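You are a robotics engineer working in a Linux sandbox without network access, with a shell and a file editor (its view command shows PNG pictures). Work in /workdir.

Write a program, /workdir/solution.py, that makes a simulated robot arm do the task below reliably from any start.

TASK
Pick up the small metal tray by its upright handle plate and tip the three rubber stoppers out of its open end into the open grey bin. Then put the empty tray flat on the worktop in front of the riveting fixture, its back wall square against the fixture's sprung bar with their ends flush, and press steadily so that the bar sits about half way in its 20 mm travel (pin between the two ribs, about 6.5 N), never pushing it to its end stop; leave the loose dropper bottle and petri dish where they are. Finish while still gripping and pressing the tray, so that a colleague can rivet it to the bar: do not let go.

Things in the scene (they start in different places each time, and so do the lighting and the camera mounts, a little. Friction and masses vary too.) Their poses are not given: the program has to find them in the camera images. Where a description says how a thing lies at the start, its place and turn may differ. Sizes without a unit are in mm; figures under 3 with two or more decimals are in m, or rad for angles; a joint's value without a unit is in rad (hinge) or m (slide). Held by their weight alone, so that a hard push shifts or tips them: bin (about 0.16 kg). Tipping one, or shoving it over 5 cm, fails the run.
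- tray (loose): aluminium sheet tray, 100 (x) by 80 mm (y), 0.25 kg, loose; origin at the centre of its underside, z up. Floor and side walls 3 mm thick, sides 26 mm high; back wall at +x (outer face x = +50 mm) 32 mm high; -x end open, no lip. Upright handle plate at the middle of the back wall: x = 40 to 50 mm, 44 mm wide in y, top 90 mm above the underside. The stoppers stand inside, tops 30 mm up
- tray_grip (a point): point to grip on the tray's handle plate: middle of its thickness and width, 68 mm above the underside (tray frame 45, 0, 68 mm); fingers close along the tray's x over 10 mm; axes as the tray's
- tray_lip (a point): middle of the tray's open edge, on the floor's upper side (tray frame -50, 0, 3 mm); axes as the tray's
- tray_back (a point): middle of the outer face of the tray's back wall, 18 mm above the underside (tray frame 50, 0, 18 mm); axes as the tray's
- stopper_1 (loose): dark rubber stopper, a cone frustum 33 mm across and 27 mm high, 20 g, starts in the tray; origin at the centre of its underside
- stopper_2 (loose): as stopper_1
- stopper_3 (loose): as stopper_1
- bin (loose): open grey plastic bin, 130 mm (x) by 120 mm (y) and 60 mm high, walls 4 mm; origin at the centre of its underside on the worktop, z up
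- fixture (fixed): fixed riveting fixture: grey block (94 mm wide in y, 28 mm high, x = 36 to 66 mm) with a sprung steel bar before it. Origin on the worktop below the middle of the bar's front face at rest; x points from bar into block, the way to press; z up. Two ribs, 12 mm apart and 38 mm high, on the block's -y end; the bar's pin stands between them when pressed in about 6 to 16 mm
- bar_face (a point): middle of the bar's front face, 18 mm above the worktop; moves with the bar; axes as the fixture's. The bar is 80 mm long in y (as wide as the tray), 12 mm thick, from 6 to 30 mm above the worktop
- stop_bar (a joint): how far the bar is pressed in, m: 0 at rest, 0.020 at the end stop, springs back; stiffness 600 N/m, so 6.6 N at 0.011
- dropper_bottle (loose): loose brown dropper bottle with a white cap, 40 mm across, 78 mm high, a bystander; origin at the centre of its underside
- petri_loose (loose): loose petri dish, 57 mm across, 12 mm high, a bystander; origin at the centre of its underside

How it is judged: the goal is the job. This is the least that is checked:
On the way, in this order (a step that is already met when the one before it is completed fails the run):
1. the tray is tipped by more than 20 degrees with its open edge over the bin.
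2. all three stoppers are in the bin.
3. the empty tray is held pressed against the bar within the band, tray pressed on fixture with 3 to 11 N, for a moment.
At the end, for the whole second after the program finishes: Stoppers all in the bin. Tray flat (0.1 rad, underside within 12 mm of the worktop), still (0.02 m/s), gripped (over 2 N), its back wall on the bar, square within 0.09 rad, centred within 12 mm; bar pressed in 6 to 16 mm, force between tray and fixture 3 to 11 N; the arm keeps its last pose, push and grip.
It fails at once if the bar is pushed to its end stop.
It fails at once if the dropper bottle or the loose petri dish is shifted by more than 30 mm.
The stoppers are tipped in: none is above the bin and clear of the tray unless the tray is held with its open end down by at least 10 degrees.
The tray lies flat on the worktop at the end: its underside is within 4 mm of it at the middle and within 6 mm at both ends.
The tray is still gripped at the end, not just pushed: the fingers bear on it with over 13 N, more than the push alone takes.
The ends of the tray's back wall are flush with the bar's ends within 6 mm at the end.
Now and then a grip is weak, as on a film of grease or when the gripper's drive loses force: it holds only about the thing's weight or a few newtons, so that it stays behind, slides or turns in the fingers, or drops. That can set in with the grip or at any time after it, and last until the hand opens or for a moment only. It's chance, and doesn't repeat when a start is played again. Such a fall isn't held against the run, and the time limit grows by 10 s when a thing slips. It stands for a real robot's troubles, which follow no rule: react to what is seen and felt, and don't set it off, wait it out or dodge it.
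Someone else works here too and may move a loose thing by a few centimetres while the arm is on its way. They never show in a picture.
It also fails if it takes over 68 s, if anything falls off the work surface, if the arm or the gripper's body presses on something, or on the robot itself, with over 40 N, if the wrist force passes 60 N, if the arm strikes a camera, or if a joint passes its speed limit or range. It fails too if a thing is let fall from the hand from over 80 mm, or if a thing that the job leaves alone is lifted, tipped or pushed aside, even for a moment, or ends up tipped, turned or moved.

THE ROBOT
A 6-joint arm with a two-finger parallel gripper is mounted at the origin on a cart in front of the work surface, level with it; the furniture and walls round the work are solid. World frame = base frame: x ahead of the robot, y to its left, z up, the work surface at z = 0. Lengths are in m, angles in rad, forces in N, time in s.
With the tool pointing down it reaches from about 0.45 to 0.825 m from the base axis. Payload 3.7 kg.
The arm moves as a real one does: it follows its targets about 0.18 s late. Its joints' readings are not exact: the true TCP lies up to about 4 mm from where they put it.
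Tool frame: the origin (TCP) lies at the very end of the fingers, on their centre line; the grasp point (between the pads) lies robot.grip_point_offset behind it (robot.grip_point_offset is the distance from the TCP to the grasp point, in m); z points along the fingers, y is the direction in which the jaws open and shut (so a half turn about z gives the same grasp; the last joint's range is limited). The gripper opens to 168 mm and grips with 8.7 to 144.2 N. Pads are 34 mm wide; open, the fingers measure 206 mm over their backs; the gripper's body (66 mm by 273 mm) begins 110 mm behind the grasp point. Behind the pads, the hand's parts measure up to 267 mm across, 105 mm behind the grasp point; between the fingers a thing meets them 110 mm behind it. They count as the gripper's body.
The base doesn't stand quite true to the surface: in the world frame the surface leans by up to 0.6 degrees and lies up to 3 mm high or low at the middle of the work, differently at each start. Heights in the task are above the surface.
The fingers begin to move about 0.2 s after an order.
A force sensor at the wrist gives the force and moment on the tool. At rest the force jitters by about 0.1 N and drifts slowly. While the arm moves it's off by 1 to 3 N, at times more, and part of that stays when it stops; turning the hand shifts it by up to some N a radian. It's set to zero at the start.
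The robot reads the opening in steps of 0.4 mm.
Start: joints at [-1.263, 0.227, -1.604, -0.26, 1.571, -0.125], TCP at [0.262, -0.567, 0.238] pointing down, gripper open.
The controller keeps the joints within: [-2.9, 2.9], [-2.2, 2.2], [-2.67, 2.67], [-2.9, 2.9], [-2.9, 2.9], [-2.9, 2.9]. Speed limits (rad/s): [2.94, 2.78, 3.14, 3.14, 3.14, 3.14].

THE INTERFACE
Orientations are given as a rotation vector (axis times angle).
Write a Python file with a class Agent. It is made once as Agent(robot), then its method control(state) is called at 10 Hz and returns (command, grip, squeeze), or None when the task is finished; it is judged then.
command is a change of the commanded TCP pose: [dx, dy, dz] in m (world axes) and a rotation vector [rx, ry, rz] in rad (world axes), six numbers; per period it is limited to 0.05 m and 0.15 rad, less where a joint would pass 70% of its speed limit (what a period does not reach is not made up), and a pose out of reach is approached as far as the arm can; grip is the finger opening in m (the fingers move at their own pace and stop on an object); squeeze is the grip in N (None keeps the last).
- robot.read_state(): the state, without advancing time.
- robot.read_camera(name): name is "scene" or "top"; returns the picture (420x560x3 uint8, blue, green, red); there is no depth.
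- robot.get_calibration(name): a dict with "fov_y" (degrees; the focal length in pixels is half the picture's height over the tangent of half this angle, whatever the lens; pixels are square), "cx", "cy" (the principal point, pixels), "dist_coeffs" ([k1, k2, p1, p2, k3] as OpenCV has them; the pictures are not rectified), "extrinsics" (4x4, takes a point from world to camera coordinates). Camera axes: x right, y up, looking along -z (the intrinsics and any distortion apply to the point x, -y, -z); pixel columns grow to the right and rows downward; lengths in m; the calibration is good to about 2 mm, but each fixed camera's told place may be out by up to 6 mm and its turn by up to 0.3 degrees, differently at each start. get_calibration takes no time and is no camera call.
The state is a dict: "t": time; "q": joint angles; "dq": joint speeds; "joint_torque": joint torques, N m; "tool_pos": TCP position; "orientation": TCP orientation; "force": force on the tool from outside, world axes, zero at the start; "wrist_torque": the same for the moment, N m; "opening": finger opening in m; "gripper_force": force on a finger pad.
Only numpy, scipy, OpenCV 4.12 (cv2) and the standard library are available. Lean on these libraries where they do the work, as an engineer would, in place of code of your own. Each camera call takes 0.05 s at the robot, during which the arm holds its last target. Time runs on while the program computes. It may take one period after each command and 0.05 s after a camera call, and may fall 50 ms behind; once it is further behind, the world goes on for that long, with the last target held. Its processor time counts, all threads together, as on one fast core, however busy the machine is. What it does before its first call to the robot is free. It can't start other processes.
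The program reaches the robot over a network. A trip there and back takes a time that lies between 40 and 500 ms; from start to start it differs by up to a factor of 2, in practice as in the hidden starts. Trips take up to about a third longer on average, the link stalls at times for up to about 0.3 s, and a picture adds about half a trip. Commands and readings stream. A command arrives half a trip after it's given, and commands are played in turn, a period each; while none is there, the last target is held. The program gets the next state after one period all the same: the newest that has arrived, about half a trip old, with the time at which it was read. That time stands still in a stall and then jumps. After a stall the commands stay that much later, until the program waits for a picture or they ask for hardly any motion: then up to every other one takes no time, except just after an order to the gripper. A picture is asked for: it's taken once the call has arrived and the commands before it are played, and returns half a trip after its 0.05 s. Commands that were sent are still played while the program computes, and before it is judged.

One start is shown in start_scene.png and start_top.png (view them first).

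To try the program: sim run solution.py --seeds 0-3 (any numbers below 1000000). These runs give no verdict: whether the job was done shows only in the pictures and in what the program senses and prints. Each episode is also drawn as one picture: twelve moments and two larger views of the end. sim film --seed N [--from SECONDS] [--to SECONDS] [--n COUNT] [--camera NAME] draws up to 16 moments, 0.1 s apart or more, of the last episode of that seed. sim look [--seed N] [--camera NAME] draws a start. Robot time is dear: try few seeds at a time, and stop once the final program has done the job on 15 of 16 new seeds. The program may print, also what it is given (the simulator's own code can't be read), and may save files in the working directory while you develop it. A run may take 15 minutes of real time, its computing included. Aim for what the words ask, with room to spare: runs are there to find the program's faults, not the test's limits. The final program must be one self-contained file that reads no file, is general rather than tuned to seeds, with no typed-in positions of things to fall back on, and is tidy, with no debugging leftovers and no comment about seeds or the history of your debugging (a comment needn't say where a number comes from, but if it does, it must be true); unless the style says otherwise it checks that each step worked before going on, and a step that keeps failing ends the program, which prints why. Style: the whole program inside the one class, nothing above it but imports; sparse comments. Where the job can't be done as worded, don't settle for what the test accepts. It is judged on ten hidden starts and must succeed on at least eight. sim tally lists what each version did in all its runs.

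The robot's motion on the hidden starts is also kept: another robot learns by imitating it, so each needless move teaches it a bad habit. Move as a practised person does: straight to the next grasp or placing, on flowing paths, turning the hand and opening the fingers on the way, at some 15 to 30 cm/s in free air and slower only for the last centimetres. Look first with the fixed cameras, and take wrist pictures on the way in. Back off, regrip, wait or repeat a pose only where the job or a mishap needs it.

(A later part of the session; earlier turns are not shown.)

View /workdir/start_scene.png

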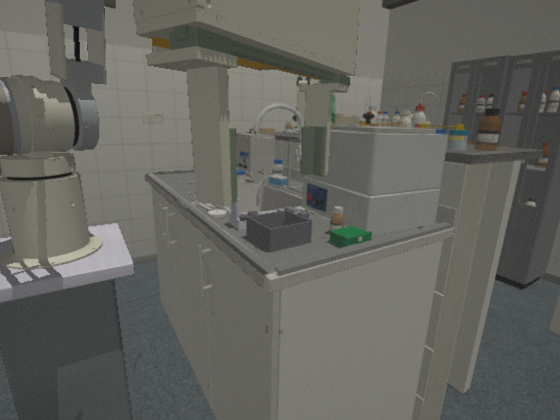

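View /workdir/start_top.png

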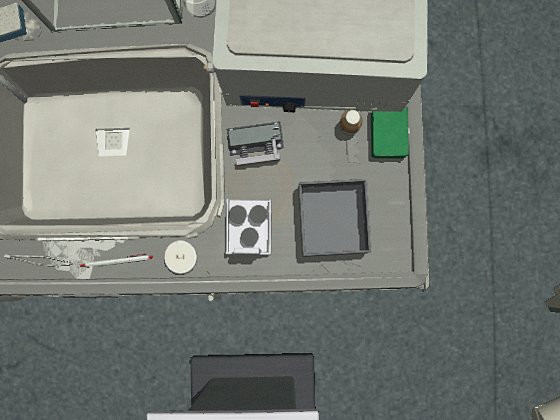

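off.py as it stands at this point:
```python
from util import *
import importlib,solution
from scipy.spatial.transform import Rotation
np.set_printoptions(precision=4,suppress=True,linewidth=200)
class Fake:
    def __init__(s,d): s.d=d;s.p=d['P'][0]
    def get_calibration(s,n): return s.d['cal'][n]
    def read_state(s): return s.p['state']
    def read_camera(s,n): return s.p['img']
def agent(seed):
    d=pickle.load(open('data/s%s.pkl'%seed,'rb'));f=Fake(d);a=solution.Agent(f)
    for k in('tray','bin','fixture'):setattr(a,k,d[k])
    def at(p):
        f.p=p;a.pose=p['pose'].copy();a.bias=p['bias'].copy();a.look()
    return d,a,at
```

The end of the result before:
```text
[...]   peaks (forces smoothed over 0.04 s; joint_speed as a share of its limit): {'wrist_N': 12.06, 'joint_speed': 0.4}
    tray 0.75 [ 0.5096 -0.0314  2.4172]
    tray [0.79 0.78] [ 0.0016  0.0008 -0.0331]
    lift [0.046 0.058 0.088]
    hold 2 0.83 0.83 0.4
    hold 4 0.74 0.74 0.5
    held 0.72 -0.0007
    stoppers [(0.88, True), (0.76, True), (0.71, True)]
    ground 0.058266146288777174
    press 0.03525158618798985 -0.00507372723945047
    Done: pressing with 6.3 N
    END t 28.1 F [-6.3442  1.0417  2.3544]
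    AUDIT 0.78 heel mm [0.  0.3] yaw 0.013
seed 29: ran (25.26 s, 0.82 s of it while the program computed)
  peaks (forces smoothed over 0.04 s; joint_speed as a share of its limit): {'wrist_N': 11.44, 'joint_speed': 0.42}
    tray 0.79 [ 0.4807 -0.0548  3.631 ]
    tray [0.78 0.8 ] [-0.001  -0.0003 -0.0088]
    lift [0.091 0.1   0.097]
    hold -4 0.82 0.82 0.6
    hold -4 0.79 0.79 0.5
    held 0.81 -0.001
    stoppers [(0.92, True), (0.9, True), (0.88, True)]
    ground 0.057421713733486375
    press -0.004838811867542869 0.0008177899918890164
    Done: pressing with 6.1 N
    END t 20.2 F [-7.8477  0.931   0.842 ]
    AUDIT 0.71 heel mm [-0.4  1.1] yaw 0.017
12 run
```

```bash
cd /workdir; python - <<'E'
from off import *
np.set_printoptions(precision=3,suppress=True,linewidth=200)
for seed,t0,t1,k in((24,0,19,4),(28,0,16,6),(26,4.5,8,1)):
  d,a,at=agent(seed);print(seed)
  for l in d['L'][::k]:
    s=l[1]
    if t0<s['t']<t1:print(round(s['t'],1),l[0],s['q'][[0,5]],s['force'].round(1),s['wrist_torque'].round(2),round(s['opening'],4),round(s['gripper_force']))
d,a,at=agent(20)
cv2.imwrite('/tmp/a.png',cv2.resize(d['P'][0]['img'][100:320,200:440],None,fx=4,fy=4,interpolation=cv2.INTER_CUBIC))
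E
```

View /tmp/a.png

```text
24
1.1 [ 0.285 -0.498  0.224 -1.07   0.   ] [-1.256 -0.125] [-1.  -0.6 -0.8] [-0.14  0.06  0.01] 0.1597 0
1.5 [ 0.318 -0.397  0.203 -0.969  0.   ] [-1.18  -0.116] [-0.7 -0.9 -0.6] [-0.06  0.02  0.01] 0.098 0
1.9 [ 0.352 -0.296  0.181 -0.869  0.   ] [-1.042 -0.077] [-0.7 -0.4  0.6] [0.02 0.01 0.03] 0.0561 0
2.3 [ 0.386 -0.196  0.16  -0.769  0.   ] [-0.861  0.003] [-1.2  1.1  1.9] [0.01 0.02 0.01] 0.0561 0
2.7 [ 0.419 -0.095  0.139 -0.668  0.   ] [-0.641  0.123] [0.7 1.1 0.8] [0.   0.02 0.03] 0.0561 0
3.1 [ 0.441 -0.03   0.126 -0.604  0.   ] [-0.397  0.267] [-0.7 -0.6  0.2] [0.07 0.01 0.03] 0.0561 0
3.5 [ 0.442 -0.026  0.125 -0.6    0.   ] [-0.248  0.355] [-0.7 -0.6 -0.5] [ 0.12 -0.03  0.03] 0.0561 0
4.1 [ 0.445 -0.03   0.101 -0.6    0.   ] [-0.237  0.364] [-1.5 -0.4  0.2] [0.   0.04 0.02] 0.0561 0
4.5 [ 0.447 -0.033  0.047 -0.6    0.   ] [-0.243  0.357] [-0.4 -0.2  1.4] [-0.01  0.03  0.02] 0.0561 0
4.9 [ 0.447 -0.033  0.016 -0.6    0.   ] [-0.248  0.352] [-0.3 -0.3 -0. ] [-0.01  0.03  0.04] 0.0561 0
5.3 [ 0.447 -0.033  0.012 -0.6    0.   ] [-0.249  0.351] [ 0.6 -0.3 -0.8] [-0.01  0.02  0.01] 0.0561 0
5.7 [ 0.447 -0.033  0.012 -0.6    0.   ] [-0.25  0.35] [-0.3 -0.5  0.2] [-0.01  0.02  0.02] 0.0352 0
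6.2 [ 0.447 -0.033  0.051 -0.6    0.   ] [-0.25  0.35] [-0.6 -0.9 -1.5] [0.01 0.01 0.01] 0.0303 14
6.5 [ 0.451 -0.04   0.132 -0.618  0.   ] [-0.25  0.35] [ 0.3  0.2 -1.4] [-0.01  0.02  0.  ] 0.0303 14
7.0 [ 0.491 -0.107  0.139 -0.798  0.   ] [-0.27   0.361] [-1.2  0.4  3.1] [0.15 0.11 0.02] 0.0303 14
7.3 [ 0.51  -0.138  0.088 -0.883  0.   ] [-0.373  0.43 ] [-0.2 -0.7  0.1] [-0.02  0.03  0.02] 0.0303 14
7.7 [ 0.51  -0.138  0.042 -0.883  0.   ] [-0.413  0.467] [-0.6  0.3 -1.5] [-0.02  0.01  0.01] 0.0303 14
8.1 [ 0.51  -0.138  0.035 -0.883  0.   ] [-0.413  0.469] [-0.9  0.4 -0.6] [0.   0.02 0.01] 0.0303 14
8.6 [ 0.51  -0.138  0.035 -0.883  0.   ] [-0.413  0.47 ] [-0.4  0.2 -0.2] [0.   0.01 0.02] 0.0303 14
8.9 [ 0.51  -0.138  0.063 -0.883  0.   ] [-0.413  0.47 ] [ 0.2 -0.3  0.1] [0.   0.01 0.  ] 0.0501 0
9.3 [ 0.509 -0.135  0.136 -0.737  0.   ] [-0.413  0.47 ] [-0.2  0.5 -0.4] [-0.    0.    0.02] 0.0789 0
9.7 [ 0.506 -0.126  0.138 -0.261  0.   ] [-0.41   0.308] [-0.5 -0.5  2.6] [0.   0.04 0.01] 0.08 0
10.2 [ 0.502 -0.117  0.137  0.216  0.   ] [-0.397 -0.151] [-1.   0.5 -0.6] [-0.01  0.03  0.03] 0.08 0
10.6 [ 0.498 -0.109  0.134  0.692  0.   ] [-0.384 -0.614] [ 0.4 -1.4 -0. ] [-0.    0.04  0.02] 0.08 0
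10.9 [ 0.495 -0.1    0.131  1.168  0.   ] [-0.37  -1.068] [ 1.4 -0.6  0. ] [-0.01  0.01  0.03] 0.08 0
11.3 [ 0.491 -0.091  0.127  1.645  0.   ] [-0.356 -1.54 ] [ 0.6 -1.6 -0.3] [-0.01  0.01  0.02] 0.08 0
11.8 [ 0.488 -0.082  0.123  2.074  0.   ] [-0.342 -2.001] [ 0.8 -0.8 -0.3] [-0.    0.01  0.04] 0.08 0
12.2 [ 0.486 -0.079  0.121  2.259  0.   ] [-0.328 -2.401] [ 1.3 -0.  -0.5] [0.01 0.01 0.04] 0.08 0
12.6 [ 0.486 -0.079  0.12   2.254  0.   ] [-0.323 -2.568] [ 1.7 -0.3 -0.8] [0.01 0.02 0.04] 0.08 0
13.2 [ 0.486 -0.078  0.089  2.249  0.   ] [-0.321 -2.574] [ 1.  -0.1  0.6] [0.01 0.03 0.02] 0.08 0
13.6 [ 0.486 -0.078  0.061  2.249  0.   ] [-0.32 -2.57] [ 0.6 -0.9 -0.9] [0.   0.   0.01] 0.08 0
14.0 [ 0.486 -0.078  0.057  2.249  0.   ] [-0.32  -2.569] [0.5 0.5 0.2] [0.01 0.02 0.03] 0.08 0
14.7 [ 0.486 -0.078  0.067  2.249  0.   ] [-0.32  -2.569] [-1.1  1.2  3.6] [0.37 0.57 0.06] 0.0434 65
15.1 [ 0.486 -0.078  0.069  2.249  0.   ] [-0.32  -2.569] [ 1.3  0.6 -3.5] [0.11 0.12 0.03] 0.0438 14
15.5 [ 0.486 -0.078  0.059  2.249  0.   ] [-0.32  -2.569] [ 1.5  0.4 -2.6] [0.08 0.07 0.04] 0.0438 14
15.9 [ 0.486 -0.078  0.059  2.249  0.   ] [-0.32  -2.569] [ 1.1 -0.2 -2.6] [0.08 0.06 0.01] 0.0438 14
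16.3 [ 0.486 -0.078  0.059  2.249  0.   ] [-0.32  -2.569] [ 1.1 -0.3  0.1] [0.02 0.02 0.02] 0.0632 0
16.7 [ 0.486 -0.078  0.106  2.249  0.   ] [-0.32  -2.569] [ 0.7  0.1 -1.2] [0.02 0.02 0.02] 0.08 0
17.1 [ 0.465 -0.135  0.166  2.249  0.   ] [-0.32  -2.569] [ 1.5  0.4 -2.5] [ 0.07 -0.02  0.04] 0.08 0
17.5 [ 0.427 -0.235  0.177  2.206  0.   ] [-0.453 -2.704] [1.  0.3 0.6] [0.02 0.03 0.03] 0.08 0
17.9 [ 0.392 -0.33   0.184  2.018  0.   ] [-0.67  -2.861] [ 2.3 -1.9  0.7] [-0.    0.02  0.03] 0.08 0
18.3 [ 0.363 -0.41   0.189  1.881  0.   ] [-0.857 -2.869] [ 1.5  0.8 -1.7] [0.   0.01 0.04] 0.08 0
18.7 [ 0.358 -0.424  0.19   1.859  0.   ] [-0.988 -2.87 ] [ 0.4 -0.6 -0.6] [-0.12  0.06  0.03] 0.08 0
28
1.3 [ 0.303 -0.467  0.212 -0.877  0.   ] [-1.225 -0.173] [ 0.6 -2.2  0. ] [-0.11  0.04 -0.  ] 0.1242 0
1.9 [ 0.355 -0.338  0.179 -0.541  0.   ] [-1.05  -0.317] [ 0.1 -2.3 -0.1] [ 0.02 -0.01 -0.  ] 0.0561 0
2.5 [ 0.408 -0.209  0.145 -0.206  0.   ] [-0.808 -0.411] [ 0.9  0.4 -0.5] [0.01 0.   0.01] 0.0561 0
3.1 [ 0.44  -0.13   0.125 -0.     0.   ] [-0.529 -0.452] [-0.1  1.3 -0.2] [ 0.11 -0.04  0.  ] 0.0561 0
3.8 [ 0.44  -0.132  0.111 -0.     0.   ] [-0.46  -0.459] [0.1 0.2 0.4] [ 0.01  0.01 -0.01] 0.0561 0
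4.4 [ 0.441 -0.137  0.037 -0.     0.   ] [-0.469 -0.469] [ 0.2 -0.5 -0.6] [-0.03  0.01  0.02] 0.0561 0
5.0 [ 0.441 -0.137  0.012 -0.     0.   ] [-0.472 -0.473] [ 0.1  0.2 -0.5] [0.   0.02 0.01] 0.0561 0
5.6 [ 0.441 -0.137  0.024 -0.     0.   ] [-0.473 -0.473] [-0.4  1.1  5.2] [0.07 0.16 0.02] 0.031 14
6.2 [ 0.446 -0.132  0.133 -0.055  0.   ] [-0.473 -0.473] [0.4 0.5 0.5] [-0.02  0.01  0.01] 0.031 14
6.8 [ 0.499 -0.073  0.136 -0.621  0.   ] [-0.389 -0.091] [ 1.9 -0.9 -0.5] [-0.01  0.04  0.01] 0.031 14
7.4 [ 0.508 -0.062  0.05  -0.724  0.   ] [-0.277  0.436] [ 1.   1.  -0.9] [ 0.01  0.01 -0.  ] 0.031 14
8.0 [ 0.508 -0.062  0.035 -0.724  0.   ] [-0.276  0.449] [-0.7 -0.2 -0.8] [ 0.    0.01 -0.01] 0.031 14
8.6 [ 0.508 -0.062  0.048 -0.724  0.   ] [-0.275  0.449] [ 0.   0.3 -0. ] [-0.01  0.03  0.  ] 0.0497 0
9.2 [ 0.506 -0.058  0.138 -0.46   0.   ] [-0.275  0.446] [-0.1 -1.9 -0.7] [-0.01 -0.02 -0.01] 0.08 0
9.8 [ 0.498 -0.046  0.137  0.255  0.   ] [-0.26  -0.105] [-0.9  1.3  1. ] [-0.02  0.01  0.  ] 0.08 0
10.4 [ 0.491 -0.033  0.133  0.969  0.   ] [-0.24  -0.799] [-0.1  0.1 -0.7] [-0.01  0.02  0.01] 0.08 0
11.0 [ 0.484 -0.021  0.128  1.684  0.   ] [-0.22  -1.493] [-1.7  0.5  0.7] [-0.01  0.02  0.01] 0.08 0
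11.6 [ 0.478 -0.011  0.123  2.302  0.   ] [-0.198 -2.183] [-0.7  1.   1.3] [ 0.01 -0.01  0.01] 0.08 0
12.2 [ 0.477 -0.009  0.121  2.417  0.   ] [-0.185 -2.581] [-0.9 -0.   0.6] [0.03 0.01 0.02] 0.08 0
13.0 [ 0.48  -0.007  0.08   2.384  0.   ] [-0.179 -2.57 ] [-0.3  1.1  2.2] [ 0.02 -0.05  0.01] 0.08 0
13.6 [ 0.48  -0.007  0.057  2.384  0.   ] [-0.178 -2.562] [-0.5  0.1  0.2] [ 0.01  0.   -0.  ] 0.08 0
14.3 [ 0.48  -0.007  0.06   2.384  0.   ] [-0.178 -2.562] [-2.9  0.5  4.3] [-0.    0.63  0.04] 0.0434 65
14.9 [ 0.482 -0.013  0.152  2.334  0.   ] [-0.178 -2.562] [-1.   0.4 -4.4] [0.03 0.04 0.02] 0.0434 65
15.5 [ 0.509 -0.086  0.161  1.763  0.   ] [-0.248 -2.338] [-0.4  1.9 -1.3] [0.05 0.05 0.01] 0.0434 65
26
4.5 [ 0.469 -0.099  0.058 -1.933  0.   ] [-0.371  1.561] [0.8 0.1 0.6] [ 0.02  0.01 -0.02] 0.08 0
4.6 [ 0.469 -0.099  0.057 -1.933  0.   ] [-0.371  1.561] [-0.1  0.  -0.5] [-0.    0.02 -0.01] 0.08 0
4.7 [ 0.469 -0.099  0.057 -1.933  0.   ] [-0.371  1.561] [-0.9  0.1 -0.3] [0.01 0.01 0.01] 0.08 0
4.8 [ 0.469 -0.099  0.057 -1.933  0.   ] [-0.371  1.561] [-0.1  0.5 -1. ] [ 0.01  0.02 -0.02] 0.08 0
4.9 [ 0.469 -0.099  0.057 -1.933  0.   ] [-0.371  1.561] [-0.1  0.1 -0.8] [-0.01  0.01 -0.01] 0.08 0
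5.2 [ 0.469 -0.099  0.057 -1.933  0.   ] [-0.371  1.561] [ 0.2  0.5 -0.2] [-0.01  0.   -0.  ] 0.0737 0
5.3 [ 0.469 -0.099  0.057 -1.933  0.   ] [-0.372  1.561] [ 0.2  0.2 -0.3] [ 0.    0.01 -0.01] 0.058 0
5.4 [ 0.469 -0.099  0.057 -1.933  0.   ] [-0.372  1.561] [-0.2 -0.1 -2.3] [-0.1  -0.12  0.06] 0.0438 9
5.5 [ 0.469 -0.099  0.059 -1.933  0.   ] [-0.372  1.561] [-0.6  1.1  2.2] [0.21 0.09 0.01] 0.0434 65
5.6 [ 0.469 -0.099  0.067 -1.933  0.   ] [-0.372  1.561] [-4.   0.2  1.9] [0.17 1.14 0.08] 0.0434 65
5.7 [ 0.469 -0.099  0.078 -1.933  0.   ] [-0.372  1.561] [ 2.2 -0.7  0.4] [-0.2  -0.6  -0.07] 0.0434 65
5.8 [ 0.469 -0.099  0.093 -1.933  0.   ] [-0.372  1.561] [ 0.3  0.7 -5.4] [ 0.06  0.06 -0.03] 0.0434 65
5.9 [ 0.469 -0.099  0.113 -1.933  0.   ] [-0.372  1.561] [-0.1  0.2 -3.9] [ 0.02  0.03 -0.01] 0.0434 65
6.0 [ 0.469 -0.099  0.134 -1.933  0.   ] [-0.372  1.561] [-0.6 -0.7 -5.2] [-0.31  0.11  0.01] 0.0434 65
6.1 [ 0.47  -0.101  0.151 -1.885  0.   ] [-0.372  1.561] [-0.6 -0.4 -6.2] [-0.07  0.05  0.01] 0.0434 65
6.2 [ 0.474 -0.105  0.155 -1.773  0.   ] [-0.372  1.561] [ 0.2  0.4 -6.1] [-0.07  0.04 -0.01] 0.0434 65
6.3 [ 0.477 -0.108  0.157 -1.66   0.   ] [-0.373  1.549] [-0.9 -0.2 -2.9] [-0.04  0.08 -0.02] 0.0434 65
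6.4 [ 0.481 -0.112  0.158 -1.546  0.   ] [-0.374  1.498] [ 1.   0.3 -0.4] [-0.03  0.05 -0.02] 0.0434 65
6.5 [ 0.484 -0.116  0.159 -1.432  0.   ] [-0.377  1.41 ] [ 0.8  1.  -1.4] [-0.03  0.03 -0.02] 0.0434 65
6.6 [ 0.488 -0.119  0.16  -1.319  0.   ] [-0.381  1.312] [-0.7  0.9 -4.2] [-0.06  0.07 -0.  ] 0.0434 65
6.7 [ 0.491 -0.123  0.16  -1.205  0.   ] [-0.386  1.194] [-0.5  0.3 -4.6] [-0.07  0.04 -0.01] 0.0434 65
6.8 [ 0.495 -0.126  0.161 -1.091  0.   ] [-0.39   1.081] [ 0.6  1.3 -3.7] [-0.05  0.02 -0.03] 0.0434 65
6.9 [ 0.498 -0.13   0.161 -0.977  0.   ] [-0.394  0.974] [-1.1  1.3 -4.9] [-0.06  0.03 -0.01] 0.0434 65
7.0 [ 0.502 -0.134  0.161 -0.863  0.   ] [-0.398  0.847] [ 0.2 -0.  -4.3] [-0.07 -0.   -0.01] 0.0434 65
7.1 [ 0.506 -0.137  0.16  -0.75   0.   ] [-0.402  0.73 ] [ 1.4  0.5 -2.7] [-0.04 -0.02 -0.02] 0.0434 65
7.2 [ 0.509 -0.141  0.16  -0.636  0.   ] [-0.406  0.622] [ 0.1  0.4 -3.1] [-0.03 -0.01 -0.01] 0.0434 65
7.3 [ 0.513 -0.145  0.16  -0.522  0.   ] [-0.41   0.494] [ 0.3 -0.6 -4.9] [-0.05 -0.03  0.01] 0.0434 65
7.4 [ 0.516 -0.148  0.16  -0.408  0.   ] [-0.413  0.386] [-0.9  1.1 -3.4] [-0.04 -0.01 -0.01] 0.0434 65
7.5 [ 0.52  -0.152  0.159 -0.294  0.   ] [-0.418  0.259] [-0.   0.2 -3.9] [-0.03 -0.04 -0.02] 0.0434 65
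7.6 [ 0.523 -0.156  0.159 -0.18   0.   ] [-0.421  0.151] [-0.7  0.4 -4.3] [-0.02 -0.05 -0.03] 0.0434 65
7.7 [ 0.527 -0.159  0.158 -0.067  0.   ] [-0.425  0.034] [-0.2  0.9 -3.5] [-0.01 -0.04 -0.01] 0.0434 65
7.8 [ 0.531 -0.163  0.158  0.047  0.   ] [-0.428 -0.084] [ 0.2  0.8 -4.7] [-0.01 -0.06 -0.01] 0.0434 65
7.9 [ 0.534 -0.167  0.157  0.161  0.   ] [-0.432 -0.201] [ 0.6  1.6 -3.8] [-0.   -0.03 -0.02] 0.0434 65
8.0 [ 0.538 -0.17   0.157  0.275  0.   ] [-0.436 -0.328] [-0.5  1.1 -4.9] [ 0.01 -0.06 -0.03] 0.0434 65
```

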